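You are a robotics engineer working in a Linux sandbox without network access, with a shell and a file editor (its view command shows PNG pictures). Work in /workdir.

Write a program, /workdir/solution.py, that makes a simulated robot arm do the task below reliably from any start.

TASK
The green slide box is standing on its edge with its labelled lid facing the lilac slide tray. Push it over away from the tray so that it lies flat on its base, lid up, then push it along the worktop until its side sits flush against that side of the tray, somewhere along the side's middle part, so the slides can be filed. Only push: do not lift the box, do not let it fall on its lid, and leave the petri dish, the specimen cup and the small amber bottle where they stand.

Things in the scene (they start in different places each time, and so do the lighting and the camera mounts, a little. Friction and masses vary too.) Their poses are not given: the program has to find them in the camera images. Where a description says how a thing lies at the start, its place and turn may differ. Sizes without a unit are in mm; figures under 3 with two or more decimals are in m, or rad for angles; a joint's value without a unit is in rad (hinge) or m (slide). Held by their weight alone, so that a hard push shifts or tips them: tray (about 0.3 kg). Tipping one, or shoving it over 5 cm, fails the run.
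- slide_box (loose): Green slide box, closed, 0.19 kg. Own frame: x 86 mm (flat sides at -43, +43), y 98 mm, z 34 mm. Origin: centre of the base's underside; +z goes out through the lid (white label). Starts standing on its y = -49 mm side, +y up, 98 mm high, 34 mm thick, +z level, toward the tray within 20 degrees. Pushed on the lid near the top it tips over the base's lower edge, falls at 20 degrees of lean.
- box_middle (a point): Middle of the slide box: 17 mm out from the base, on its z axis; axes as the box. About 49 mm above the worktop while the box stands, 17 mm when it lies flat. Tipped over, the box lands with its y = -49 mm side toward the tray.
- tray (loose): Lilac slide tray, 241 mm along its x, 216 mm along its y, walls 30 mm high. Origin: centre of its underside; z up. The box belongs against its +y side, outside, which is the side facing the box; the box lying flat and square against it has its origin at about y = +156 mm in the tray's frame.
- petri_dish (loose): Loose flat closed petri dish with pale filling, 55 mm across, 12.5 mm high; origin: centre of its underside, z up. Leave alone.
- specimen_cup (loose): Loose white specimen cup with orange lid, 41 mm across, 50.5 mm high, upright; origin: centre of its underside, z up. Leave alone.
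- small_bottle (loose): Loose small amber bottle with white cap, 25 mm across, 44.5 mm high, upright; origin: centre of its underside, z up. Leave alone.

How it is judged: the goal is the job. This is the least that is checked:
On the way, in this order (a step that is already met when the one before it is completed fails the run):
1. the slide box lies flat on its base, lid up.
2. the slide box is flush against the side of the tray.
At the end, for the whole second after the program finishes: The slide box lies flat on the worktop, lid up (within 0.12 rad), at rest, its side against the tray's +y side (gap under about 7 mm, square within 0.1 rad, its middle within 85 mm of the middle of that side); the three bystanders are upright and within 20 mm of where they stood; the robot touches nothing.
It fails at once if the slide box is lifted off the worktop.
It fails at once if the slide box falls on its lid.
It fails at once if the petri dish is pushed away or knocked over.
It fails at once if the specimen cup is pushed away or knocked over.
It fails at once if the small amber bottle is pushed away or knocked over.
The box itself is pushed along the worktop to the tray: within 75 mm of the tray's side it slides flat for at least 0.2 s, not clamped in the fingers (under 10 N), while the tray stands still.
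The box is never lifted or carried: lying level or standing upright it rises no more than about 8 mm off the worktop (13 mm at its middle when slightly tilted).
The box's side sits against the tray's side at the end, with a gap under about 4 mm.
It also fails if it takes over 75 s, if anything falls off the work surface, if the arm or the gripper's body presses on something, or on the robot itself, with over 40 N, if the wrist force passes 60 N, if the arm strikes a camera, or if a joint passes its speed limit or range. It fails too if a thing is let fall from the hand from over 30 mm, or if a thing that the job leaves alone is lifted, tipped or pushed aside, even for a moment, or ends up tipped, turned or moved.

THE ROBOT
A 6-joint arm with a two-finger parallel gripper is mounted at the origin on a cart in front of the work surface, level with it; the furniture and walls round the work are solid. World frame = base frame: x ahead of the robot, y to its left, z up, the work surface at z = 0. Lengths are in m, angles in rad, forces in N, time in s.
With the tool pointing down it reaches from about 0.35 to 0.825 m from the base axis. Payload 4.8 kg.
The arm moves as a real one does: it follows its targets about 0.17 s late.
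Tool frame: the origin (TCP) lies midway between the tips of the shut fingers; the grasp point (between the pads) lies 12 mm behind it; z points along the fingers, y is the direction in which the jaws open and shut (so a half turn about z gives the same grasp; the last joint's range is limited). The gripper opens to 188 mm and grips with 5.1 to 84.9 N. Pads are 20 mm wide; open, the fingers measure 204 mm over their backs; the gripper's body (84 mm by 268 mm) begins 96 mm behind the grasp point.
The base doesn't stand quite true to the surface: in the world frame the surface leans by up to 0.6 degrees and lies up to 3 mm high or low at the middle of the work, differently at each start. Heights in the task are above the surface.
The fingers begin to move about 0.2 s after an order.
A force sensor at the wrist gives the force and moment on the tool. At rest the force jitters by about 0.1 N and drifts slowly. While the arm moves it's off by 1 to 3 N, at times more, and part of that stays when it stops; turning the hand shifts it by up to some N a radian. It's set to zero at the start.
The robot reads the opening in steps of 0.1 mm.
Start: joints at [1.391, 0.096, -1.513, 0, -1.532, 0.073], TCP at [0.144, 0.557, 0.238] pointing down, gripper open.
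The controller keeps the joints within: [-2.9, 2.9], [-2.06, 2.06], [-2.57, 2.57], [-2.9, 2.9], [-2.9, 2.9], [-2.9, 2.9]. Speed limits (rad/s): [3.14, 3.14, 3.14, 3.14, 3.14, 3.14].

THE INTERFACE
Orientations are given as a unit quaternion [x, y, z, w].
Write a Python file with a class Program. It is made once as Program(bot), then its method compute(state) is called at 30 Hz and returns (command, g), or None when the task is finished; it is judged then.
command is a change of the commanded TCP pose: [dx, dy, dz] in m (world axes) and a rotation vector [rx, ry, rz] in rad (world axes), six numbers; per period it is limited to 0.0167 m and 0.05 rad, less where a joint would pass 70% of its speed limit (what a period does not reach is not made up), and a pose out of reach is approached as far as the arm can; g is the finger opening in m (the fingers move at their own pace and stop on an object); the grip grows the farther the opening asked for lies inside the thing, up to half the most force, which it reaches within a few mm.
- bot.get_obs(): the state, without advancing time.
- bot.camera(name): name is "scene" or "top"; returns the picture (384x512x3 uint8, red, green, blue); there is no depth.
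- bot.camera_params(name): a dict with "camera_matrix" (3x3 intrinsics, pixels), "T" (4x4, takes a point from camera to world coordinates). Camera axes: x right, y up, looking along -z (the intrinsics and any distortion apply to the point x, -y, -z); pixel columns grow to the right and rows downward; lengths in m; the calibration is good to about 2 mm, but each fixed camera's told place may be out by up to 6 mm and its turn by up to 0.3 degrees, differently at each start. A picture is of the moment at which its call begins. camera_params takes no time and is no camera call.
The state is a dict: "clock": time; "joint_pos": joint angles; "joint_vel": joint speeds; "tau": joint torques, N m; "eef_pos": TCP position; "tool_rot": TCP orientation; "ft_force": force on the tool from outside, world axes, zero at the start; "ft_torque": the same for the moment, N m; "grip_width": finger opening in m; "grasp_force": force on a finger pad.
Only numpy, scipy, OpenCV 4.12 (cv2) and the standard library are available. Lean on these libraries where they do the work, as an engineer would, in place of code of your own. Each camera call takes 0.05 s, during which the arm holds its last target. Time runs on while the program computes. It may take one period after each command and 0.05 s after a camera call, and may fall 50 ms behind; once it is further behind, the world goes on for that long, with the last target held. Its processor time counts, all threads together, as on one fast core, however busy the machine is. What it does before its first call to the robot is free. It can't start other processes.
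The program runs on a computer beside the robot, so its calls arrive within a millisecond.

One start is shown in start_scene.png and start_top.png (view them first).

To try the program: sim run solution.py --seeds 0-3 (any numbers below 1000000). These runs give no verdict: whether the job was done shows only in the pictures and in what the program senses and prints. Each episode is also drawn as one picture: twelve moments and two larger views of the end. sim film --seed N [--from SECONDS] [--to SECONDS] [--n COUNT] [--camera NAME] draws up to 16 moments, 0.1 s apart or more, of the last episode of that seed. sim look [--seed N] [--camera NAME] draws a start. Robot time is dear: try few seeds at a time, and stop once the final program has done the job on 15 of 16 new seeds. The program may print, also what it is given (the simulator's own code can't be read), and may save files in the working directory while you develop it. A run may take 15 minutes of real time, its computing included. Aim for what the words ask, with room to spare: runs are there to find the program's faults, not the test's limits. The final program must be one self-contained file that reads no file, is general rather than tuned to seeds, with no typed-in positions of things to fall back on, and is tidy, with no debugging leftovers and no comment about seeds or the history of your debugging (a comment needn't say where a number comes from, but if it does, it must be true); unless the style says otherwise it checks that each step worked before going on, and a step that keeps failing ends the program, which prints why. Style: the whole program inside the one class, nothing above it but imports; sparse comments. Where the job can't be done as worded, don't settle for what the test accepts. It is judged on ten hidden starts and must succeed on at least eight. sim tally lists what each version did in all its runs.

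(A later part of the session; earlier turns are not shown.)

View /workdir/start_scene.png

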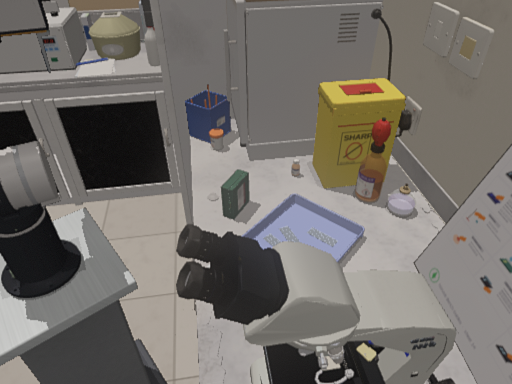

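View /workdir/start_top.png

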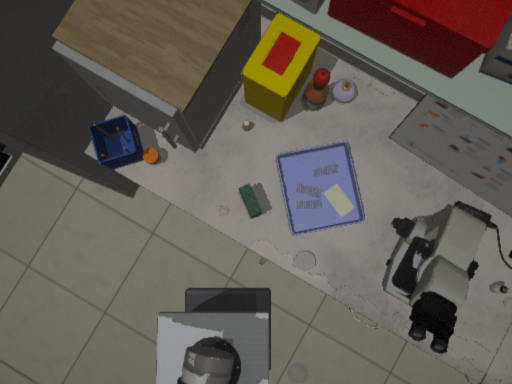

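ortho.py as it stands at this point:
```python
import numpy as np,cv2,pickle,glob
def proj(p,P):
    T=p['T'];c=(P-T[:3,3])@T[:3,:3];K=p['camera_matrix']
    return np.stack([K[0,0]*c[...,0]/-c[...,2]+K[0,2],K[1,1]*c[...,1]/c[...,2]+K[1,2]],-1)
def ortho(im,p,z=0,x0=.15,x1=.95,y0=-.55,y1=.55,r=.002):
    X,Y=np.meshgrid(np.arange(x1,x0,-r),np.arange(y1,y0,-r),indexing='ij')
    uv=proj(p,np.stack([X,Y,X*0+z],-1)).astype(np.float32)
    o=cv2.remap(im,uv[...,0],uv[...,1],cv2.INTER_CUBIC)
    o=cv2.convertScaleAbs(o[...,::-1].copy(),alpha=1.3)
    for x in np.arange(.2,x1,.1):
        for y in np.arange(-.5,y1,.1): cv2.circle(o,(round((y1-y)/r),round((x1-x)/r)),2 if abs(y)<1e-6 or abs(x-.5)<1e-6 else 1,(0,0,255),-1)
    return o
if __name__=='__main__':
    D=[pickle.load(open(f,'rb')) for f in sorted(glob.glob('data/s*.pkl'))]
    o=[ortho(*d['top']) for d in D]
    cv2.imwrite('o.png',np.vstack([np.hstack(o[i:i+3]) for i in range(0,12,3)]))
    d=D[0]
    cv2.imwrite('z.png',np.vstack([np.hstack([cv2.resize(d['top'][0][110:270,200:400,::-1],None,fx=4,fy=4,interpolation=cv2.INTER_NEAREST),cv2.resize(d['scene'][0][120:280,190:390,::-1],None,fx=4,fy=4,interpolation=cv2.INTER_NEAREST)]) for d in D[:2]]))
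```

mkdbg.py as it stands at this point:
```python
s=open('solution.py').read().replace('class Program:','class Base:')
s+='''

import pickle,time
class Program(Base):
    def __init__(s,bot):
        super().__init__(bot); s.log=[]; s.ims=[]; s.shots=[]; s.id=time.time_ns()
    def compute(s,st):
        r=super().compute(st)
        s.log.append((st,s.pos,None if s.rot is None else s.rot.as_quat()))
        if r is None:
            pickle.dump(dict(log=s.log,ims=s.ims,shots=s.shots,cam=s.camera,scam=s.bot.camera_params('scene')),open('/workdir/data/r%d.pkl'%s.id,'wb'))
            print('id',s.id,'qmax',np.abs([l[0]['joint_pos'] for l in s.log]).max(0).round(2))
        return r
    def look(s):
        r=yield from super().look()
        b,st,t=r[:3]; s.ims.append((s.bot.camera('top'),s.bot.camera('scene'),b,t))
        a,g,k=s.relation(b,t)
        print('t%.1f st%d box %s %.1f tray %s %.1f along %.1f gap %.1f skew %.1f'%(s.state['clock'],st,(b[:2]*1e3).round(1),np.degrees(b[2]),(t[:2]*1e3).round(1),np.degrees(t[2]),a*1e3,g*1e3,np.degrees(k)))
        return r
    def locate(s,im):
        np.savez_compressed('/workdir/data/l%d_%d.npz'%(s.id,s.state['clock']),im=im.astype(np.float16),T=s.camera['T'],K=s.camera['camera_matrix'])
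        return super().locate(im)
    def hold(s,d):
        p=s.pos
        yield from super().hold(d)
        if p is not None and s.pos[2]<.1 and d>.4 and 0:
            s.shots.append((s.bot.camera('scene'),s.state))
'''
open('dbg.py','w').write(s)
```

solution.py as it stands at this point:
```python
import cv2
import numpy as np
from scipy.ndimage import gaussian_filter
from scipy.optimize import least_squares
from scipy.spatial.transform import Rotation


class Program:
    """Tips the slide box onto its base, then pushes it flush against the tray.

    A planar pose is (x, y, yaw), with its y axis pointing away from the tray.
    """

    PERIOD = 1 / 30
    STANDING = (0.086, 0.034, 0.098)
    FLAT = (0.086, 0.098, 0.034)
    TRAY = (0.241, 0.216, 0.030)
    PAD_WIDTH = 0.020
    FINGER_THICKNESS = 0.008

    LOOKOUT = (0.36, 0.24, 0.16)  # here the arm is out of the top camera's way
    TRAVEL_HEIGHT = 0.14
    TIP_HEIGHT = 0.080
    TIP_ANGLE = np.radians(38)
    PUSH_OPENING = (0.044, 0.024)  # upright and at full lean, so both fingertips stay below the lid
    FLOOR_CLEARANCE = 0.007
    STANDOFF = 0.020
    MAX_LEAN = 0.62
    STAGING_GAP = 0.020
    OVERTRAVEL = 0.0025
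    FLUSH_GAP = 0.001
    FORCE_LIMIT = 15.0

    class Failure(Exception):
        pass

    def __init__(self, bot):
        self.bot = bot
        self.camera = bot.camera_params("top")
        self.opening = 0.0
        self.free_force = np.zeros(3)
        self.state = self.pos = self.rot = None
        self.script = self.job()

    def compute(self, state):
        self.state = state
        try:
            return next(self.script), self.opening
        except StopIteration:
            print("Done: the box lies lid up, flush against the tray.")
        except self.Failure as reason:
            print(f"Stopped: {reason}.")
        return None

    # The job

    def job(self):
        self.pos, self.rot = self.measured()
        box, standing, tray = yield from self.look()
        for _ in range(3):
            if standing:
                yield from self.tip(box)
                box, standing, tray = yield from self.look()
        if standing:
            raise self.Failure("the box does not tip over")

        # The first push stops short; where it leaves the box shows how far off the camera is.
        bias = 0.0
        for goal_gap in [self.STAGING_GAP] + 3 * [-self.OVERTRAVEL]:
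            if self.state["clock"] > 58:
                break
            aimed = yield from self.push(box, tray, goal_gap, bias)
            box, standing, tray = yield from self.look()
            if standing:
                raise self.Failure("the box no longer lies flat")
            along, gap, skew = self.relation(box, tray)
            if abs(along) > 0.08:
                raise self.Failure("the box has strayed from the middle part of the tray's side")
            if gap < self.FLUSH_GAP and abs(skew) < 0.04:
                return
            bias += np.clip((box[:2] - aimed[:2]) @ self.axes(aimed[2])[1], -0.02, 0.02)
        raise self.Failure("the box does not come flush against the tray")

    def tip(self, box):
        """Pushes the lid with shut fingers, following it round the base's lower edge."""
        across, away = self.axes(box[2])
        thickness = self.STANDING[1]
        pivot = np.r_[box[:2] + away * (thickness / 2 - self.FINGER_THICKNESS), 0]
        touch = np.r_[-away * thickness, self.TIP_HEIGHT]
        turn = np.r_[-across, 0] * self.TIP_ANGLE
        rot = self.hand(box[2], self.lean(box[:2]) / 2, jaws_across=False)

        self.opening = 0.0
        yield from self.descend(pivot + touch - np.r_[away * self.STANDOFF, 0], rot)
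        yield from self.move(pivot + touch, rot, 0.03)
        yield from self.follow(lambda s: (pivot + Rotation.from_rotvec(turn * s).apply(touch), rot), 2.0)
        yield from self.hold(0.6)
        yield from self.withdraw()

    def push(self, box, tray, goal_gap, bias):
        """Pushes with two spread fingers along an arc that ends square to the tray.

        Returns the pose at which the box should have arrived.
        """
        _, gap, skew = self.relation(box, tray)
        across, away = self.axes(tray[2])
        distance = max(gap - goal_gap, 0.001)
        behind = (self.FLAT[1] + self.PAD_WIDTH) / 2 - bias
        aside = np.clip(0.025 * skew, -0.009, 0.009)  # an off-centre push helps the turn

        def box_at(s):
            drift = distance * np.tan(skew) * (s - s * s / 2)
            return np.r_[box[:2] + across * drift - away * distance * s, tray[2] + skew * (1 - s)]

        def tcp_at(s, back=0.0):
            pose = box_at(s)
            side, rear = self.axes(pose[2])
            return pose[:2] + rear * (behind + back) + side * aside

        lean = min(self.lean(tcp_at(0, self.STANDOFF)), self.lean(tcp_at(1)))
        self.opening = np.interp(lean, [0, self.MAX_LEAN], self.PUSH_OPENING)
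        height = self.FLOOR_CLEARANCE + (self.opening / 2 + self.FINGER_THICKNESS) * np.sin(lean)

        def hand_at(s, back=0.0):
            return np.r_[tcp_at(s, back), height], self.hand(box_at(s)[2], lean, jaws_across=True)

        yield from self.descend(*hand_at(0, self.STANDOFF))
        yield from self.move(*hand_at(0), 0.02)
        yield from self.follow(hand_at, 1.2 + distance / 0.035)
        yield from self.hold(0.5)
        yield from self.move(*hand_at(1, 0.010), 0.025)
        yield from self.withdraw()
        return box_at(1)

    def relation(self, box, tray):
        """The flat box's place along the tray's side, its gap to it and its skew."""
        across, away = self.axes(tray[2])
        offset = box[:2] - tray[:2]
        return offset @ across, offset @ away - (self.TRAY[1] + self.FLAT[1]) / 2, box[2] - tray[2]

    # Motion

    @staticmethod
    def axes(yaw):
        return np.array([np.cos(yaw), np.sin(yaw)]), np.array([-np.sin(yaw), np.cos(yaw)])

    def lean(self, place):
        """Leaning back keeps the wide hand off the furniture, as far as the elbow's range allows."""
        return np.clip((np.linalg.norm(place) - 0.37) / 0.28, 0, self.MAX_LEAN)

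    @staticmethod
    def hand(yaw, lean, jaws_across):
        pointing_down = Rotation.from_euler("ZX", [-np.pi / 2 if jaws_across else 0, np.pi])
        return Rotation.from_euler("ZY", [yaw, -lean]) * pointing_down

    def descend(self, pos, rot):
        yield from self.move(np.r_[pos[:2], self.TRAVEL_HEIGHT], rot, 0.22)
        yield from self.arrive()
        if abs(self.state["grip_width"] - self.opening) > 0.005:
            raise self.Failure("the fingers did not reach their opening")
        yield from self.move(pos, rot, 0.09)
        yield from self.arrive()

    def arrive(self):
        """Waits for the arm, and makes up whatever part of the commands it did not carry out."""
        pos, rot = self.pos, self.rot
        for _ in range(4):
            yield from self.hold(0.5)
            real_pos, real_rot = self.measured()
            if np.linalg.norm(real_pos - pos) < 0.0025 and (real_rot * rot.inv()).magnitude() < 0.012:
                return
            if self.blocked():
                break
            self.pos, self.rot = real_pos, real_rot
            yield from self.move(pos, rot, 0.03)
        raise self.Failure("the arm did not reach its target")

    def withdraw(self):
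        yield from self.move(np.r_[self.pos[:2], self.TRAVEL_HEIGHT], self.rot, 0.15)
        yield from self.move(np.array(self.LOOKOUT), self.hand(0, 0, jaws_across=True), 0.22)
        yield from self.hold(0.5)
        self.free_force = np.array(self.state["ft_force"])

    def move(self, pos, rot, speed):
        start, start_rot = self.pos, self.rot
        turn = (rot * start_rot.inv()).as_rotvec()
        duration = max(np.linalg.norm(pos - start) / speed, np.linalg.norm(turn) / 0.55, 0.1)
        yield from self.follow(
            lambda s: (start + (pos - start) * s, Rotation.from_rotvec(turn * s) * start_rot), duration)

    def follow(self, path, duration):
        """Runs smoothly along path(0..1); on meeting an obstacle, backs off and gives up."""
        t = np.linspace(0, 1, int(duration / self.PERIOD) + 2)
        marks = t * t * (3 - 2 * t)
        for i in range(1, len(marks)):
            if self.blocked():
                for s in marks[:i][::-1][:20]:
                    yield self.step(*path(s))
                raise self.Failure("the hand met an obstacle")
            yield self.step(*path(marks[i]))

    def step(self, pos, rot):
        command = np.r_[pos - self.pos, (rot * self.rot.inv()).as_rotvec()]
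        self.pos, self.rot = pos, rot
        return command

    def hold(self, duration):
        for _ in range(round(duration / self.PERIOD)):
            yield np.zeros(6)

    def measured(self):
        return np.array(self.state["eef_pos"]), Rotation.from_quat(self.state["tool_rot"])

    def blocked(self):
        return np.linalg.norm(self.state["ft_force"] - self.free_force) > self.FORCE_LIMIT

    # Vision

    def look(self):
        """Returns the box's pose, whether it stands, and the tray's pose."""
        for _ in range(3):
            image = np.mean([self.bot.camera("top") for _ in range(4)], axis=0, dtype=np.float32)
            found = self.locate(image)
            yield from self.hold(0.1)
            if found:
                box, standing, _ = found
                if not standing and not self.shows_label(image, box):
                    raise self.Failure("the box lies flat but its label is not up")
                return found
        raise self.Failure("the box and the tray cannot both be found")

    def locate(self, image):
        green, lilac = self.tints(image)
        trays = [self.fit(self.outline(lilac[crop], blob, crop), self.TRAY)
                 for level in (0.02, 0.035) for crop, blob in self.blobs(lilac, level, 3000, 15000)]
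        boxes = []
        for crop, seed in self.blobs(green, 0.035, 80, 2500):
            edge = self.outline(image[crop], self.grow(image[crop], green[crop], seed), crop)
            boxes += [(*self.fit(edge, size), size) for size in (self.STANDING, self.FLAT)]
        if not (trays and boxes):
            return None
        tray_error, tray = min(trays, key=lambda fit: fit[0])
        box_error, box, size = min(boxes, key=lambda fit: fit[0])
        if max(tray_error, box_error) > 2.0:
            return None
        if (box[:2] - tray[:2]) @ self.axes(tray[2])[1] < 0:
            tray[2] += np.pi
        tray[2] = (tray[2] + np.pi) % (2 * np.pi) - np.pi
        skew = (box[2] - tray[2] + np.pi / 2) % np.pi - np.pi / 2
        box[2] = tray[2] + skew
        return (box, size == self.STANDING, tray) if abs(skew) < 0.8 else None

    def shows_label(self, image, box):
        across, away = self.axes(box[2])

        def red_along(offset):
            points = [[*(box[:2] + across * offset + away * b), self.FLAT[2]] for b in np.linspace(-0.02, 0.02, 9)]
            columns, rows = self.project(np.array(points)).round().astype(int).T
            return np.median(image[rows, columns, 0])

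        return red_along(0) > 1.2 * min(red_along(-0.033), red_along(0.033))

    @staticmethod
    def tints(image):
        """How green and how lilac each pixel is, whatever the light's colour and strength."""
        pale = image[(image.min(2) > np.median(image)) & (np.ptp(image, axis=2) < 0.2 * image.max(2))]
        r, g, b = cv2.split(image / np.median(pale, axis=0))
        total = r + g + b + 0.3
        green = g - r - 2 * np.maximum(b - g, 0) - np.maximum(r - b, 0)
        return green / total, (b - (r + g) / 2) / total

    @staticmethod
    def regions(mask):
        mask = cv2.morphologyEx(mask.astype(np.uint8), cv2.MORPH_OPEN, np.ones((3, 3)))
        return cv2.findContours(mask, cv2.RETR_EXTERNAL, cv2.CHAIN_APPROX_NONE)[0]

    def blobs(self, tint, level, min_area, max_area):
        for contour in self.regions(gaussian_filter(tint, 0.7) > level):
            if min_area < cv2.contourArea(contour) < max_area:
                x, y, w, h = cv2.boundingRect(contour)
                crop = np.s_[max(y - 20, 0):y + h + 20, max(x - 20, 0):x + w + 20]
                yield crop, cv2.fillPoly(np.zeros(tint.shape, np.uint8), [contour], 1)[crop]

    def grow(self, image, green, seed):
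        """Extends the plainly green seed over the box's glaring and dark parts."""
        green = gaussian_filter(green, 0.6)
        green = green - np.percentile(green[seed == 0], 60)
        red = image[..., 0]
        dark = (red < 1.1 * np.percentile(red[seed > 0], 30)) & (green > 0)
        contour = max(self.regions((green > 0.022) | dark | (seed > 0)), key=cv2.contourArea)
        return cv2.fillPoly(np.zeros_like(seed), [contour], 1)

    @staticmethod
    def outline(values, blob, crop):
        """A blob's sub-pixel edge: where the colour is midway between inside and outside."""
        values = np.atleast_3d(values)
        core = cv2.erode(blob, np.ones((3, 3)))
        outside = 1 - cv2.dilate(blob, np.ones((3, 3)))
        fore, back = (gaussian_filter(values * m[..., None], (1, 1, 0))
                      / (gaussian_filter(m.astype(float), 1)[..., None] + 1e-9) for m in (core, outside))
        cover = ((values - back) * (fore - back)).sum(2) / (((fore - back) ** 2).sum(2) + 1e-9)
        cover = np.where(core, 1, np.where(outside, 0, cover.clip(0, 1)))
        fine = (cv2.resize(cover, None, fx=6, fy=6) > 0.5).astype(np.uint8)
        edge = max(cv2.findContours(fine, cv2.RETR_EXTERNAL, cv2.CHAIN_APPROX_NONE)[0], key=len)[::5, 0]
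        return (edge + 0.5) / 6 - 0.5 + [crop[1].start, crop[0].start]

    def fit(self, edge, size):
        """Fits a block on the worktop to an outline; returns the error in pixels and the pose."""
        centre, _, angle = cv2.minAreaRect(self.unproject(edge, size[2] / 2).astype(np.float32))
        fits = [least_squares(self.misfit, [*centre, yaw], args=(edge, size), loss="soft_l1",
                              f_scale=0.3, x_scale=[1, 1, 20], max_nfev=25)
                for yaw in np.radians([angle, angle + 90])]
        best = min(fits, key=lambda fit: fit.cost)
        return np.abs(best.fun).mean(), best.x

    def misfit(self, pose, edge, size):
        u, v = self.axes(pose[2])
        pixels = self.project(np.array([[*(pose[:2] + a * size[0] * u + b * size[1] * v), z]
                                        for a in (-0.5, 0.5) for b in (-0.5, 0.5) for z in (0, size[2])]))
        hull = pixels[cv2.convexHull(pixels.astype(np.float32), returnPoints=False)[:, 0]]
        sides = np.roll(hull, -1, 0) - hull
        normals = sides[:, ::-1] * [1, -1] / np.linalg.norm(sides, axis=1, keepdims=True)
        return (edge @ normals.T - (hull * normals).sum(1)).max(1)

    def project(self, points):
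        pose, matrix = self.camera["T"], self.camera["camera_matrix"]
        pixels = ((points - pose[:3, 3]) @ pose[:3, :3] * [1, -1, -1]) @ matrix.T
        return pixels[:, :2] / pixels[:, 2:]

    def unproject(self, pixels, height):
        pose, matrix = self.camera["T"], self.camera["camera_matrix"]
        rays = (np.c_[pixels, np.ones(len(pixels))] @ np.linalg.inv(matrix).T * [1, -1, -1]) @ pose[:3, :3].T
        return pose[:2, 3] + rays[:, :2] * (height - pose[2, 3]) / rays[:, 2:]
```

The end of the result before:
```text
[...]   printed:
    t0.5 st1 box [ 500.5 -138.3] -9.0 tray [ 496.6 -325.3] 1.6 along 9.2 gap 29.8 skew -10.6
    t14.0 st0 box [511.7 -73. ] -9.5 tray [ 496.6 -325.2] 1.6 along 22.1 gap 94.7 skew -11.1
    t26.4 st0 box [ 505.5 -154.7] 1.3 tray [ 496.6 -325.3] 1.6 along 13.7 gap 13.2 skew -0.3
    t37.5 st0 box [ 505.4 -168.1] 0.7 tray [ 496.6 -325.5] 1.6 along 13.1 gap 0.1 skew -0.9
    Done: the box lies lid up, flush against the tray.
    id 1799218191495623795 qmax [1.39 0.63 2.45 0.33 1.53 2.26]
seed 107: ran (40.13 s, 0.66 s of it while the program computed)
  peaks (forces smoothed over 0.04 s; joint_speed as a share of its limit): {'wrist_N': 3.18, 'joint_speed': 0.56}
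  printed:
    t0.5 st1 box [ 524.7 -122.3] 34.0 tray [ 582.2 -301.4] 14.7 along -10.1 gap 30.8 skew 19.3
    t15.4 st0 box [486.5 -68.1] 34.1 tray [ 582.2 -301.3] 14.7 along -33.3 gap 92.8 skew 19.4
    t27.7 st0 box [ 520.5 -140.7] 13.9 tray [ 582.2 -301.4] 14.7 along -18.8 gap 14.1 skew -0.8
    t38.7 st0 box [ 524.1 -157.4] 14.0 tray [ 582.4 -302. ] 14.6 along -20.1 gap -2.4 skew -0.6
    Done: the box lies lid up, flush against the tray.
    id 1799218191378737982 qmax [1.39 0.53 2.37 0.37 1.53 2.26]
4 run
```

```bash
cd /workdir; cat > ends.py <<'E'
import pickle,numpy as np,sys
from scipy.spatial.transform import Rotation as R
np.set_printoptions(suppress=True,linewidth=200)
for i in sys.argv[1:]:
  d=pickle.load(open('data/r%s.pkl'%i,'rb'));L=d['log'][1:];print(i)
  F=np.array([l[0]['ft_force'] for l in L]);k=np.linalg.norm(F,axis=1).argmax();print(' peak',round(L[k][0]['clock'],1),F[k].round(1),L[k][0]['eef_pos'].round(3))
  P=np.array([l[1] for l in L]);still=np.r_[np.linalg.norm(np.diff(P,axis=0),axis=1)<1e-9,True]
  for k in range(10,len(L)-1):
    if still[k-10:k].all() and not still[k] and P[k,2]<.05:
      st=L[k][0];print(' %.1f'%st['clock'],(P[k]*1e3).round(1),((st['eef_pos']-P[k])*1e3).round(1),np.degrees((R.from_quat(st['tool_rot'])*R.from_quat(L[k][2]).inv()).as_rotvec()).round(2),st['ft_force'].round(1),round(st['grip_width'],4))
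E
python3 ends.py 1799218190761417118 1799218190761219488 1799218191495623795 1799218191378737982
```

```text
1799218190761417118
 peak 17.2 [ 1.9 -3.4 -1.2] [ 0.417 -0.031  0.143]
 19.8 [429.3 -80.6  13.2] [ 0.3 -0.1  0.2] [-0.03 -0.02 -0.04] [ 0.  -0.6  0.2] 0.0363
 25.3 [ 505.3 -180.6   13.2] [ 0.2 -0.1  0. ] [-0.02  0.   -0.04] [-0.3  0.1  1.1] 0.0363
 34.0 [ 491.8 -163.8   17.8] [ 0.3 -0.2  0.2] [-0.02 -0.01 -0.05] [ 0.1 -0.4  0.1] 0.0269
 37.4 [ 502.9 -203.3   17.8] [ 0.3  0.6 -0.1] [0.   0.01 0.02] [ 0.3  0.6 -0.6] 0.0269
1799218190761219488
 peak 36.2 [-1.9  5.3  2.9] [ 0.497 -0.24   0.018]
 19.0 [ 488.  -113.3   17.1] [0.3 0.1 0.2] [-0.   -0.01  0.01] [-0.5 -0.5  0.5] 0.0289
 24.1 [ 481.6 -222.4   17.1] [ 0.  -0.2 -0. ] [-0.    0.01 -0.02] [-0.1 -0.1  0.2] 0.0289
 33.0 [ 483.7 -200.6   18. ] [ 0.1 -0.3  0.2] [-0.01 -0.   -0.03] [-0.1 -0.5  0. ] 0.0263
 36.4 [ 497.1 -242.5   18. ] [ 0.3  2.6 -0.2] [0.07 0.01 0.4 ] [-1.8  5.3  2.9] 0.0263
1799218191495623795
 peak 24.1 [-0.6 -4.9 -0.2] [ 0.496 -0.077  0.138]
 17.8 [520.    5.7  17.4] [ 0.2 -0.1  0.2] [ 0.   -0.01 -0.01] [-0.3 -0.5 -0. ] 0.0281
 22.6 [500.  -89.1  17.4] [ 0.1 -0.2  0. ] [-0.    0.01 -0.02] [-0.2  0.3 -0.7] 0.0281
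 30.4 [503.4 -69.   17.4] [ 0.2 -0.1  0.2] [-0.   -0.02 -0.02] [ 0.1 -0.3 -0.4] 0.0281
 33.6 [ 503.9 -104.6   17.4] [ 0.  -0.2 -0. ] [ 0.    0.01 -0.02] [ 0.1 -0.1 -0.7] 0.0281
1799218191378737982
 peak 15.8 [ 2.   4.  -0.6] [0.364 0.236 0.16 ]
 19.0 [449.2   2.   14.1] [ 0.2 -0.2  0.1] [-0.01 -0.01 -0.03] [0.2 0.4 0.2] 0.0348
 23.9 [510.6 -76.1  14.1] [ 0.1 -0.2  0. ] [-0.    0.01 -0.03] [-0.1  1.7  1. ] 0.0348
 31.7 [499.7 -58.3  17.2] [ 0.2 -0.1  0.2] [-0.   -0.   -0.02] [0.1 0.8 0.2] 0.0287
 34.9 [507.8 -94.   17.2] [ 0. -0. -0.] [ 0.02  0.03 -0.02] [-0.3  2.3  0.6] 0.0287
```

```bash
cd /workdir; python3 -c "
import pickle,numpy as np
np.set_printoptions(suppress=True,linewidth=200)
d=pickle.load(open('data/r1799218191495623795.pkl','rb'))
for st,p,q in d['log'][::3]:
  t=st['clock']
  if 21.3<t<23.1 or 31.2<t<34.1: print('%.2f'%t,(st['eef_pos']*1e3).round(1),(p*1e3).round(1),st['ft_force'].round(1))
"
cat > endv.py <<'E'
import pickle,numpy as np,sys,cv2
from ortho import proj
o=[]
for i in sys.argv[1:]:
    d=pickle.load(open('data/r%s.pkl'%i,'rb'));t,s,b,tr=d['ims'][-1]
    n=np.array([-np.sin(tr[2]),np.cos(tr[2])]);c=np.r_[b[:2]-.03*n,.03]
    f=lambda im,cam,w,k:cv2.convertScaleAbs(cv2.resize(cv2.getRectSubPix(im[...,::-1].copy(),(w,w),tuple((proj(cam,c).round()+.5).tolist())),None,fx=k,fy=k,interpolation=cv2.INTER_CUBIC),alpha=1.4)
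    o.append(np.vstack([f(t,d['cam'],64,6),f(s,d['scam'],64,6)]))
while len(o)%4:o.append(o[0]*0)
cv2.imwrite('z.png',np.vstack([np.hstack(o[i:i+4]) for i in range(0,len(o),4)]))
E
python3 endv.py 1799218190761417118 1799218190761219488 1799218191495623795 1799218191378737982
```

View /workdir/z.png

```text
21.35 [500.5 -74.3  15.8] [501.3 -79.1  17.4] [-0.2  0.1 -0.2]
21.45 [500.4 -76.9  16.6] [501.  -81.3  17.4] [ 0.   0.2 -0.6]
21.55 [500.6 -79.4  17.2] [500.7 -83.3  17.4] [ 0.1 -0.4 -0.8]
21.65 [500.7 -81.6  17.4] [500.5 -85.1  17.4] [ 0.7 -0.1 -0.5]
21.75 [500.6 -83.6  17.4] [500.3 -86.6  17.4] [ 0.1  0.3 -0.6]
21.85 [500.4 -85.3  17.4] [500.1 -87.7  17.4] [-0.5  0.1 -0.6]
21.95 [500.3 -86.7  17.4] [500.  -88.5  17.4] [-0.5 -0.1 -0.6]
22.05 [500.2 -87.8  17.4] [500.  -89.   17.4] [-0.   0.2 -0.9]
22.15 [500.1 -88.6  17.4] [500.  -89.1  17.4] [-0.3  0.  -0.6]
22.25 [500.  -89.   17.4] [500.  -89.1  17.4] [-0.2  0.2 -0.8]
22.35 [500.1 -89.2  17.5] [500.  -89.1  17.4] [-0.2  0.2 -0.6]
22.45 [500.  -89.2  17.4] [500.  -89.1  17.4] [-0.1  0.2 -0.7]
22.55 [500.1 -89.2  17.5] [500.  -89.1  17.4] [-0.1  0.3 -0.7]
22.65 [500.  -89.2  17.4] [500.  -88.9  17.4] [-0.1  0.2 -0.8]
22.75 [500.  -89.2  17.4] [499.9 -86.5  17.4] [-0.1  0.1 -0.7]
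22.85 [500.1 -89.2  17.5] [499.8 -82.8  17.4] [-0.1 -0.8 -0.4]
22.95 [500.4 -88.   17.6] [499.7 -79.8  17.4] [-0.3 -0.9  0.1]
23.05 [500.9 -85.1  18.4] [499.7 -79.1  18. ] [ 0.1 -0.6  0.2]
31.21 [503.5 -80.2  16.7] [503.8 -85.6  17.4] [-0.1  0.  -0.2]
31.31 [503.6 -83.3  17. ] [503.8 -87.6  17.4] [ 0.4 -0.8 -0.2]
31.41 [503.8 -85.8  17.2] [503.8 -88.7  17.4] [-0.3 -0.5 -0.1]
31.51 [503.8 -87.7  17.3] [503.8 -89.   17.4] [ 0.3 -0.8 -0.1]
31.61 [503.9 -88.7  17.4] [503.8 -89.2  17.4] [ 0.3 -0.7 -0.3]
31.71 [503.9 -89.1  17.4] [503.8 -89.8  17.4] [ 0.1 -0.2 -0.3]
31.81 [503.9 -89.2  17.4] [503.8 -90.6  17.4] [ 0.1  0.1 -0.3]
31.91 [504.  -89.3  17.4] [503.8 -91.6  17.4] [-0.   0.2 -0.2]
32.01 [504.1 -89.5  17.4] [503.9 -92.7  17.4] [-0.5  0.4 -0.1]
32.11 [504.2 -90.   17.4] [503.9 -94.   17.4] [-0.1  0.8 -0.3]
32.21 [504.1 -91.9  17.4] [503.9 -95.4  17.4] [-0.4  0.2  0. ]
32.31 [504.  -93.7  17.4] [503.9 -96.8  17.4] [-0.4 -0.2 -0.4]
32.41 [503.9 -95.4  17.4] [503.9 -98.2  17.4] [-0.3  0.2 -0.5]
32.51 [503.9 -97.   17.4] [503.9 -99.6  17.4] [-0.3 -0.1 -0.4]
32.61 [503.9 -98.5  17.4] [ 503.9 -100.9   17.4] [-0.5 -0.4 -0.6]
32.71 [503.9 -99.9  17.4] [ 503.9 -102.    17.4] [-0.   0.2 -0.5]
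32.81 [ 503.9 -101.1   17.4] [ 503.9 -103.    17.4] [-0.2 -0.1 -0.8]
32.91 [ 503.9 -102.2   17.4] [ 503.9 -103.8   17.4] [-0.  -0.2 -0.8]
33.01 [ 503.9 -103.2   17.5] [ 503.9 -104.4   17.4] [ 0.1 -0.1 -0.5]
33.11 [ 504.  -104.    17.5] [ 503.9 -104.6   17.4] [ 0.1 -0.3 -0.6]
33.21 [ 504.  -104.5   17.5] [ 503.9 -104.6   17.4] [-0.2 -0.4 -0.5]
33.31 [ 504.  -104.7   17.5] [ 503.9 -104.6   17.4] [ 0.  -0.3 -0.7]
33.41 [ 503.9 -104.8   17.4] [ 503.9 -104.6   17.4] [ 0.  -0.  -0.8]
33.51 [ 504.  -104.8   17.5] [ 503.9 -104.6   17.4] [ 0.  -0.1 -0.8]
33.61 [ 504.  -104.8   17.5] [ 503.9 -104.6   17.4] [-0.  -0.2 -0.8]
33.71 [ 504.  -104.8   17.5] [ 503.9 -103.9   17.4] [-0.1 -0.  -0.7]
33.81 [ 504.  -104.8   17.5] [ 503.8 -100.9   17.4] [-0.  -0.  -0.7]
33.91 [ 504.1 -104.5   17.6] [503.7 -97.2  17.4] [ 0.1 -0.8 -0.2]
34.01 [ 504.5 -102.9   17.9] [503.6 -94.8  17.4] [-0.  -0.7 -1. ]
```

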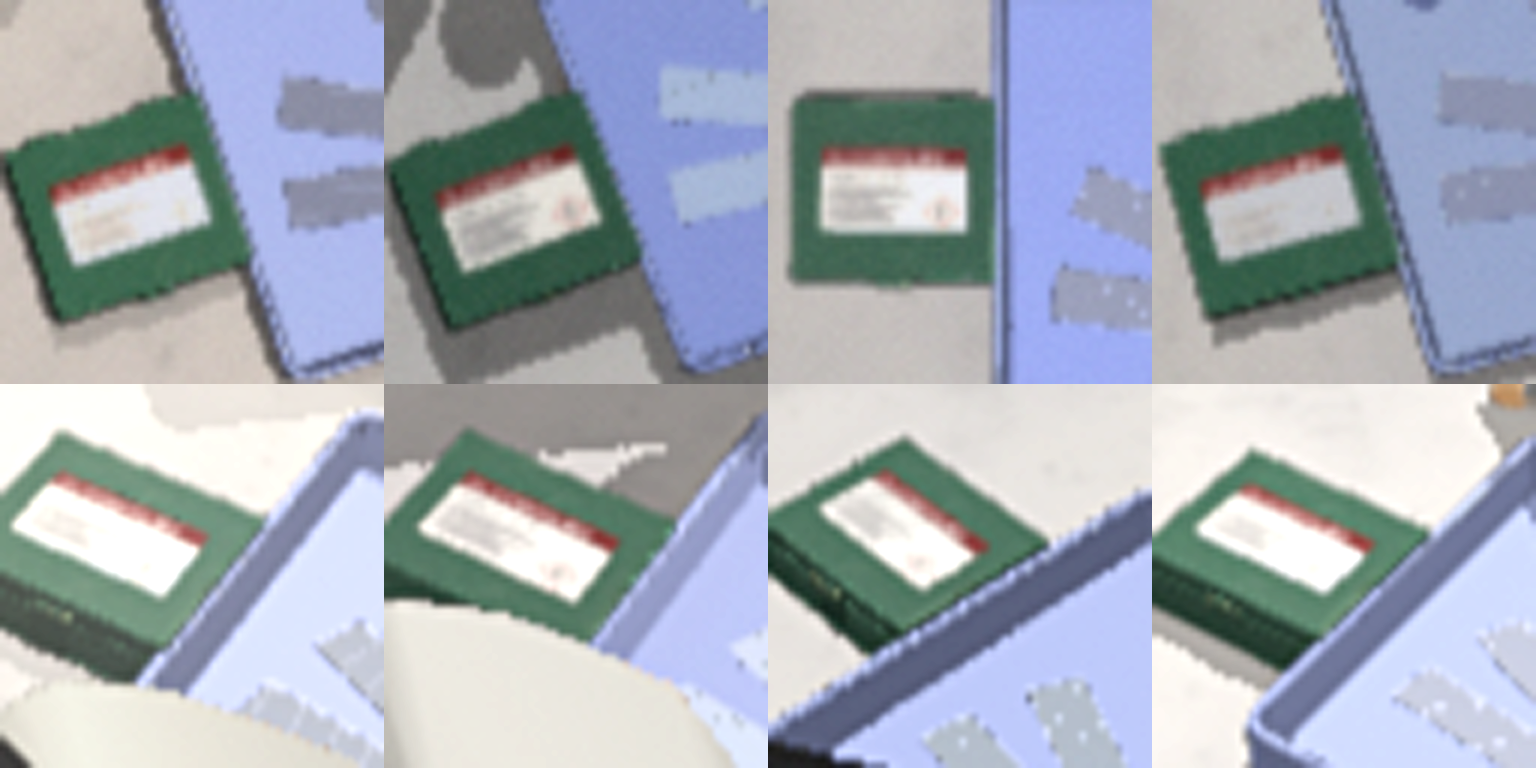

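```bash
cd /workdir; python3 - <<'E'
s=open('solution.py').read()
def rep(a,b):
    global s
    assert s.count(a)==1,a
    s=s.replace(a,b)
rep("OVERTRAVEL = 0.0025","OVERTRAVEL = 0.0035  # a little over a pixel, so that the box really touches")
rep("""        except StopIteration:
            print("Done: the box lies lid up, flush against the tray.")""","""        except StopIteration as end:
            print(f"Done: {end.value}.")""")
rep("""                return
            bias""","""                nudge = np.linalg.norm(tray[:2] - tray_start)
                return (f"the box lies lid up against the tray (gap {gap * 1000:.1f} mm, skew {skew:.3f} rad, "
                        f"{along * 1000:.0f} mm from the middle, tray nudged {nudge * 1000:.1f} mm)")
            bias""")
rep("        bias = 0.0\n","        bias, tray_start = 0.0, tray[:2]\n")
open('solution.py','w').write(s)
E
sed -n 1,215p solution.py; sim run solution.py --seeds 1000-1007
```

```text
import cv2
import numpy as np
from scipy.ndimage import gaussian_filter
from scipy.optimize import least_squares
from scipy.spatial.transform import Rotation


class Program:
    """Tips the slide box onto its base, then pushes it flush against the tray.

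    A planar pose is (x, y, yaw), with its y axis pointing away from the tray.
    """

    PERIOD = 1 / 30
    STANDING = (0.086, 0.034, 0.098)
    FLAT = (0.086, 0.098, 0.034)
    TRAY = (0.241, 0.216, 0.030)
    PAD_WIDTH = 0.020
    FINGER_THICKNESS = 0.008

    LOOKOUT = (0.36, 0.24, 0.16)  # here the arm is out of the top camera's way
    TRAVEL_HEIGHT = 0.14
    TIP_HEIGHT = 0.080
    TIP_ANGLE = np.radians(38)
    PUSH_OPENING = (0.044, 0.024)  # upright and at full lean, so both fingertips stay below the lid
    FLOOR_CLEARANCE = 0.007
    STANDOFF = 0.020
    MAX_LEAN = 0.62
    STAGING_GAP = 0.020
    OVERTRAVEL = 0.0035  # a little over a pixel, so that the box really touches
    FLUSH_GAP = 0.001
    FORCE_LIMIT = 15.0

    class Failure(Exception):
        pass

    def __init__(self, bot):
        self.bot = bot
        self.camera = bot.camera_params("top")
        self.opening = 0.0
        self.free_force = np.zeros(3)
        self.state = self.pos = self.rot = None
        self.script = self.job()

    def compute(self, state):
        self.state = state
        try:
            return next(self.script), self.opening
        except StopIteration as end:
            print(f"Done: {end.value}.")
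        except self.Failure as reason:
            print(f"Stopped: {reason}.")
        return None

    # The job

    def job(self):
        self.pos, self.rot = self.measured()
        box, standing, tray = yield from self.look()
        for _ in range(3):
            if standing:
                yield from self.tip(box)
                box, standing, tray = yield from self.look()
        if standing:
            raise self.Failure("the box does not tip over")

        # The first push stops short; where it leaves the box shows how far off the camera is.
        bias, tray_start = 0.0, tray[:2]
        for goal_gap in [self.STAGING_GAP] + 3 * [-self.OVERTRAVEL]:
            if self.state["clock"] > 58:
                break
            aimed = yield from self.push(box, tray, goal_gap, bias)
            box, standing, tray = yield from self.look()
            if standing:
                raise self.Failure("the box no longer lies flat")
            along, gap, skew = self.relation(box, tray)
            if abs(along) > 0.08:
                raise self.Failure("the box has strayed from the middle part of the tray's side")
            if gap < self.FLUSH_GAP and abs(skew) < 0.04:
                nudge = np.linalg.norm(tray[:2] - tray_start)
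                return (f"the box lies lid up against the tray (gap {gap * 1000:.1f} mm, skew {skew:.3f} rad, "
                        f"{along * 1000:.0f} mm from the middle, tray nudged {nudge * 1000:.1f} mm)")
            bias += np.clip((box[:2] - aimed[:2]) @ self.axes(aimed[2])[1], -0.02, 0.02)
        raise self.Failure("the box does not come flush against the tray")

    def tip(self, box):
        """Pushes the lid with shut fingers, following it round the base's lower edge."""
        across, away = self.axes(box[2])
        thickness = self.STANDING[1]
        pivot = np.r_[box[:2] + away * (thickness / 2 - self.FINGER_THICKNESS), 0]
        touch = np.r_[-away * thickness, self.TIP_HEIGHT]
        turn = np.r_[-across, 0] * self.TIP_ANGLE
        rot = self.hand(box[2], self.lean(box[:2]) / 2, jaws_across=False)

        self.opening = 0.0
        yield from self.descend(pivot + touch - np.r_[away * self.STANDOFF, 0], rot)
        yield from self.move(pivot + touch, rot, 0.03)
        yield from self.follow(lambda s: (pivot + Rotation.from_rotvec(turn * s).apply(touch), rot), 2.0)
        yield from self.hold(0.6)
        yield from self.withdraw()

    def push(self, box, tray, goal_gap, bias):
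        """Pushes with two spread fingers along an arc that ends square to the tray.

        Returns the pose at which the box should have arrived.
        """
        _, gap, skew = self.relation(box, tray)
        across, away = self.axes(tray[2])
        distance = max(gap - goal_gap, 0.001)
        behind = (self.FLAT[1] + self.PAD_WIDTH) / 2 - bias
        aside = np.clip(0.025 * skew, -0.009, 0.009)  # an off-centre push helps the turn

        def box_at(s):
            drift = distance * np.tan(skew) * (s - s * s / 2)
            return np.r_[box[:2] + across * drift - away * distance * s, tray[2] + skew * (1 - s)]

        def tcp_at(s, back=0.0):
            pose = box_at(s)
            side, rear = self.axes(pose[2])
            return pose[:2] + rear * (behind + back) + side * aside

        lean = min(self.lean(tcp_at(0, self.STANDOFF)), self.lean(tcp_at(1)))
        self.opening = np.interp(lean, [0, self.MAX_LEAN], self.PUSH_OPENING)
        height = self.FLOOR_CLEARANCE + (self.opening / 2 + self.FINGER_THICKNESS) * np.sin(lean)

        def hand_at(s, back=0.0):
            return np.r_[tcp_at(s, back), height], self.hand(box_at(s)[2], lean, jaws_across=True)

        yield from self.descend(*hand_at(0, self.STANDOFF))
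        yield from self.move(*hand_at(0), 0.02)
        yield from self.follow(hand_at, 1.2 + distance / 0.035)
        yield from self.hold(0.5)
        yield from self.move(*hand_at(1, 0.010), 0.025)
        yield from self.withdraw()
        return box_at(1)

    def relation(self, box, tray):
        """The flat box's place along the tray's side, its gap to it and its skew."""
        across, away = self.axes(tray[2])
        offset = box[:2] - tray[:2]
        return offset @ across, offset @ away - (self.TRAY[1] + self.FLAT[1]) / 2, box[2] - tray[2]

    # Motion

    @staticmethod
    def axes(yaw):
        return np.array([np.cos(yaw), np.sin(yaw)]), np.array([-np.sin(yaw), np.cos(yaw)])

    def lean(self, place):
        """Leaning back keeps the wide hand off the furniture, as far as the elbow's range allows."""
        return np.clip((np.linalg.norm(place) - 0.37) / 0.28, 0, self.MAX_LEAN)

    @staticmethod
    def hand(yaw, lean, jaws_across):
        pointing_down = Rotation.from_euler("ZX", [-np.pi / 2 if jaws_across else 0, np.pi])
        return Rotation.from_euler("ZY", [yaw, -lean]) * pointing_down

    def descend(self, pos, rot):
        yield from self.move(np.r_[pos[:2], self.TRAVEL_HEIGHT], rot, 0.22)
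        yield from self.arrive()
        if abs(self.state["grip_width"] - self.opening) > 0.005:
            raise self.Failure("the fingers did not reach their opening")
        yield from self.move(pos, rot, 0.09)
        yield from self.arrive()

    def arrive(self):
        """Waits for the arm, and makes up whatever part of the commands it did not carry out."""
        pos, rot = self.pos, self.rot
        for _ in range(4):
            yield from self.hold(0.5)
            real_pos, real_rot = self.measured()
            if np.linalg.norm(real_pos - pos) < 0.0025 and (real_rot * rot.inv()).magnitude() < 0.012:
                return
            if self.blocked():
                break
            self.pos, self.rot = real_pos, real_rot
            yield from self.move(pos, rot, 0.03)
        raise self.Failure("the arm did not reach its target")

    def withdraw(self):
        yield from self.move(np.r_[self.pos[:2], self.TRAVEL_HEIGHT], self.rot, 0.15)
        yield from self.move(np.array(self.LOOKOUT), self.hand(0, 0, jaws_across=True), 0.22)
        yield from self.hold(0.5)
        self.free_force = np.array(self.state["ft_force"])

    def move(self, pos, rot, speed):
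        start, start_rot = self.pos, self.rot
        turn = (rot * start_rot.inv()).as_rotvec()
        duration = max(np.linalg.norm(pos - start) / speed, np.linalg.norm(turn) / 0.55, 0.1)
        yield from self.follow(
            lambda s: (start + (pos - start) * s, Rotation.from_rotvec(turn * s) * start_rot), duration)

    def follow(self, path, duration):
        """Runs smoothly along path(0..1); on meeting an obstacle, backs off and gives up."""
        t = np.linspace(0, 1, int(duration / self.PERIOD) + 2)
        marks = t * t * (3 - 2 * t)
        for i in range(1, len(marks)):
            if self.blocked():
                for s in marks[:i][::-1][:20]:
                    yield self.step(*path(s))
                raise self.Failure("the hand met an obstacle")
            yield self.step(*path(marks[i]))

    def step(self, pos, rot):
        command = np.r_[pos - self.pos, (rot * self.rot.inv()).as_rotvec()]
        self.pos, self.rot = pos, rot
        return command

    def hold(self, duration):
        for _ in range(round(duration / self.PERIOD)):
            yield np.zeros(6)

    def measured(self):
        return np.array(self.state["eef_pos"]), Rotation.from_quat(self.state["tool_rot"])

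seed 1000: ran (39.86 s, 0.39 s of it while the program computed)
  peaks (forces smoothed over 0.04 s; joint_speed as a share of its limit): {'wrist_N': 3.02, 'joint_speed': 0.41}
  printed:
    Done: the box lies lid up against the tray (gap -0.4 mm, skew -0.002 rad, -18 mm from the middle, tray nudged 2.9 mm).
seed 1001: ran (41.42 s, 0.12 s of it while the program computed)
  peaks (forces smoothed over 0.04 s; joint_speed as a share of its limit): {'wrist_N': 10.3, 'joint_speed': 0.49}
  printed:
    Done: the box lies lid up against the tray (gap 0.1 mm, skew -0.020 rad, -36 mm from the middle, tray nudged 1.1 mm).
seed 1002: ran (64.2 s, 0.2 s of it while the program computed)
  peaks (forces smoothed over 0.04 s; joint_speed as a share of its limit): {'wrist_N': 10.42, 'joint_speed': 0.48}
  printed:
    Stopped: the box does not come flush against the tray.
seed 1003: ran (41.71 s, 0.17 s of it while the program computed)
  peaks (forces smoothed over 0.04 s; joint_speed as a share of its limit): {'wrist_N': 3.17, 'joint_speed': 0.45}
  printed:
    Done: the box lies lid up against the tray (gap -0.8 mm, skew -0.005 rad, -3 mm from the middle, tray nudged 2.8 mm).
seed 1004: ran (41.55 s, 0.18 s of it while the program computed)
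  peaks (forces smoothed over 0.04 s; joint_speed as a share of its limit): {'wrist_N': 3.76, 'joint_speed': 0.45}
  printed:
    Done: the box lies lid up against the tray (gap -1.0 mm, skew 0.004 rad, -11 mm from the middle, tray nudged 2.5 mm).
seed 1005: ran (38.63 s, 0.1 s of it while the program computed)
  peaks (forces smoothed over 0.04 s; joint_speed as a share of its limit): {'wrist_N': 4.05, 'joint_speed': 0.37}
  printed:
    Done: the box lies lid up against the tray (gap -1.8 mm, skew -0.006 rad, 4 mm from the middle, tray nudged 1.5 mm).
seed 1006: ran (40.54 s, 0.11 s of it while the program computed)
  peaks (forces smoothed over 0.04 s; joint_speed as a share of its limit): {'wrist_N': 2.51, 'joint_speed': 0.44}
  printed:
    Done: the box lies lid up against the tray (gap -0.9 mm, skew -0.001 rad, 2 mm from the middle, tray nudged 2.8 mm).
seed 1007: ran (38.95 s, 0.15 s of it while the program computed)
  peaks (forces smoothed over 0.04 s; joint_speed as a share of its limit): {'wrist_N': 4.09, 'joint_speed': 0.4}
  printed:
    Done: the box lies lid up against the tray (gap -0.9 mm, skew -0.015 rad, -13 mm from the middle, tray nudged 3.0 mm).
seed 1000 drawn, picture: /workdir/pics/film_34_1000.png
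seed 1001 drawn, picture: /workdir/pics/film_34_1001.png
seed 1002 drawn, picture: /workdir/pics/film_34_1002.png
seed 1003 drawn, picture: /workdir/pics/film_34_1003.png
seed 1004 drawn, picture: /workdir/pics/film_34_1004.png
seed 1005 drawn, picture: /workdir/pics/film_34_1005.png
seed 1006 drawn, picture: /workdir/pics/film_34_1006.png
seed 1007 drawn, picture: /workdir/pics/film_34_1007.png
8 run
```

View /workdir/pics/film_34_1002.png

```bash
cd /workdir; python3 mkdbg.py; sim run dbg.py --seeds 1002; sim tally; i=$(ls data/r* | tail -1 | tr -dc 0-9); python3 ends.py $i; python3 endv.py $i
```

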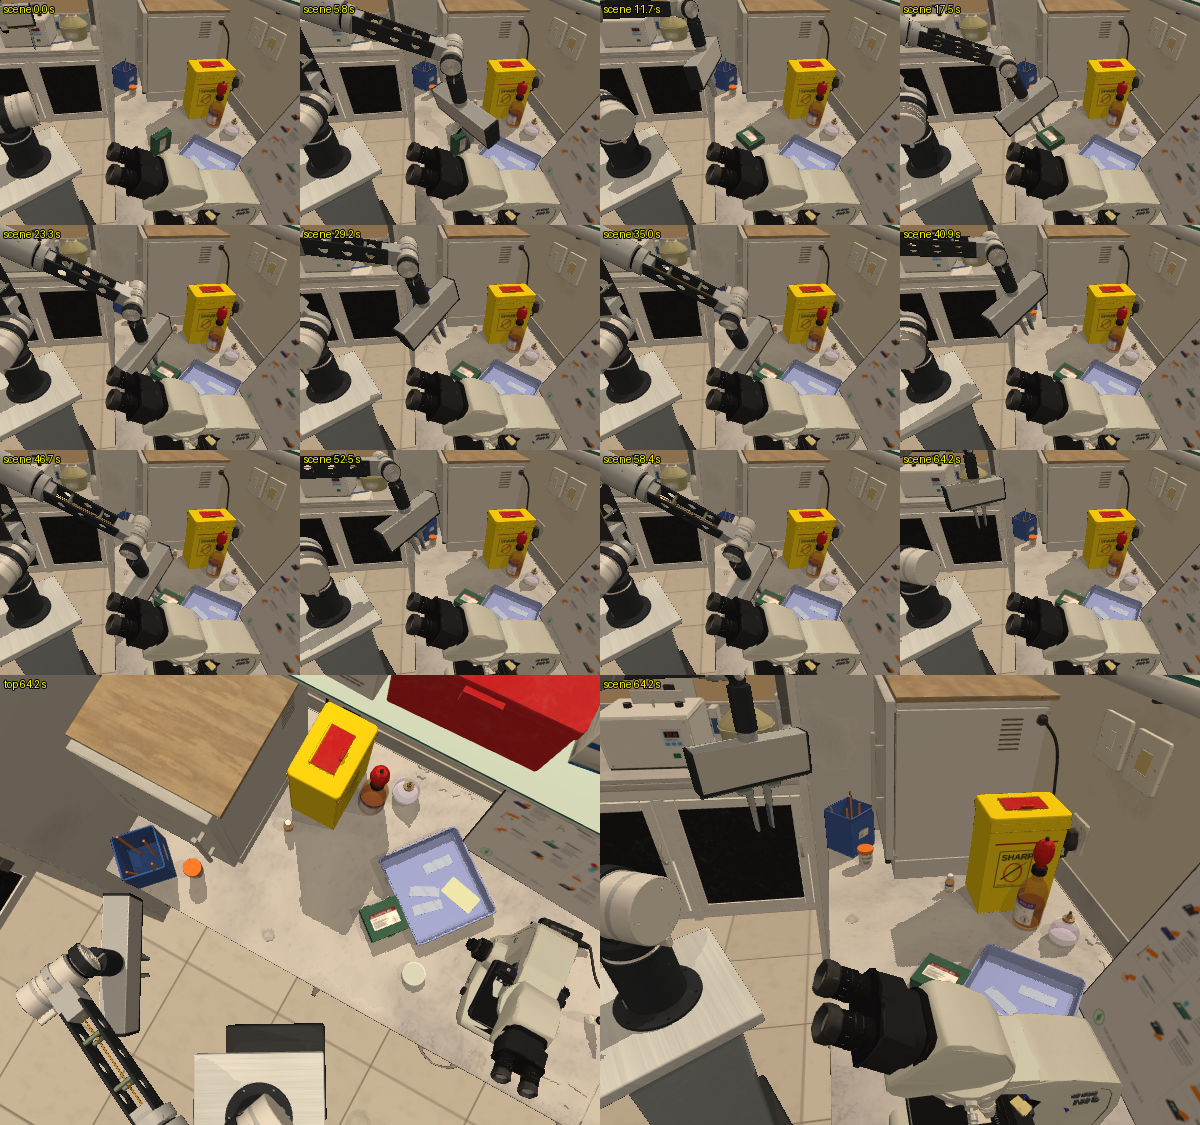

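```text
seed 1002: ran (65.67 s, 1.13 s of it while the program computed)
  peaks (forces smoothed over 0.04 s; joint_speed as a share of its limit): {'wrist_N': 10.31, 'joint_speed': 0.48}
  printed:
    t0.5 st1 box [ 463.2 -275.3] 0.4 tray [ 547.9 -452.1] 14.8 along -36.7 gap 35.5 skew -14.4
    t14.2 st0 box [ 462.4 -207.1] 0.3 tray [ 547.9 -452. ] 14.8 along -19.9 gap 101.6 skew -14.5
    t27.9 st0 box [ 473.4 -298.3] 13.9 tray [ 547.9 -452. ] 14.9 along -32.6 gap 10.7 skew -1.0
    t40.1 st0 box [ 475.3 -311.5] 14.2 tray [ 551.  -455.6] 17.2 along -29.6 gap 3.0 skew -3.1
    t52.1 st0 box [ 475.3 -317.8] 17.1 tray [ 555.9 -458.9] 20.2 along -26.9 gap 3.3 skew -3.1
    t64.2 st0 box [ 476.2 -322.6] 20.9 tray [ 560.8 -460.4] 22.4 along -25.7 gap 2.6 skew -1.5
    Stopped: the box does not come flush against the tray.
    id 1799218391009027903 qmax [1.39 0.79 2.37 0.55 1.53 2.25]
seed 1002 drawn, picture: /workdir/pics/film_35_1002.png
1 run
version 1, probe.py: 12 runs, on seeds 0-11; peak wrist force 2 N, highest fall 0 mm, largest shift of a thing to be left alone 0 mm
version 2, dbg.py: 1 runs, on seeds 1; peak wrist force 3 N, highest fall 10 mm, largest shift of a thing to be left alone 0 mm
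version 3, dbg.py: 4 runs, on seeds 149-150,161,173; peak wrist force 24 N, highest fall 16 mm, largest shift of a thing to be left alone 0 mm
version 4, dbg.py: 1 runs, on seeds 173; peak wrist force 3 N, highest fall 10 mm, largest shift of a thing to be left alone 0 mm
version 5, dbg.py: 4 runs, on seeds 161,163,173,176; peak wrist force 3 N, highest fall 16 mm, largest shift of a thing to be left alone 0 mm
version 6, dbg.py: 4 runs, on seeds 107,139,163,176; peak wrist force 7 N, highest fall 15 mm, largest shift of a thing to be left alone 0 mm
version 7, solution.py as it stands: 8 runs, on seeds 1000-1007; peak wrist force 10 N, highest fall 16 mm, largest shift of a thing to be left alone 0 mm
version 8, dbg.py: 1 runs, on seeds 1002; peak wrist force 10 N, highest fall 12 mm, largest shift of a thing to be left alone 0 mm
1799218391009027903
 peak 59.8 [-5.4  8.   5.2] [ 0.454 -0.26   0.017]
 18.4 [ 455.6 -128.2   15.7] [ 1.6 -1.1  0.5] [0.1  0.26 0.1 ] [-0.7  0.5 -0.2] 0.0321
 23.5 [ 451.9 -233.3   15.7] [ 1.4 -1.2  0.3] [0.04 0.29 0.08] [-1.1  1.1  1.1] 0.0321
 32.4 [ 451.8 -212.7   17.1] [ 1.6 -1.4  0.5] [0.02 0.27 0.09] [-0.6  0.4 -0. ] 0.0291
 35.6 [ 459.  -246.1   17.1] [ 1.2 -1.3  0.1] [-0.    0.31  0.16] [-2.1  3.1 -0.1] 0.0291
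 44.7 [ 452.6 -227.1   17.4] [ 1.6 -1.4  0.5] [0.02 0.27 0.09] [-1.   0.4 -0.3] 0.0283
 47.6 [ 455.8 -253.8   17.4] [ 1.  -0.5  0.1] [0.09 0.34 0.18] [-4.   5.5  2.7] 0.0283
 56.7 [ 448.4 -235.2   17.4] [ 1.5 -1.4  0.5] [0.   0.28 0.09] [-0.9  0.3 -0.1] 0.0283
 59.6 [ 453.1 -261.9   17.4] [1.2 1.8 0. ] [0.21 0.36 0.46] [-5.4  7.9  5.3] 0.0283
```

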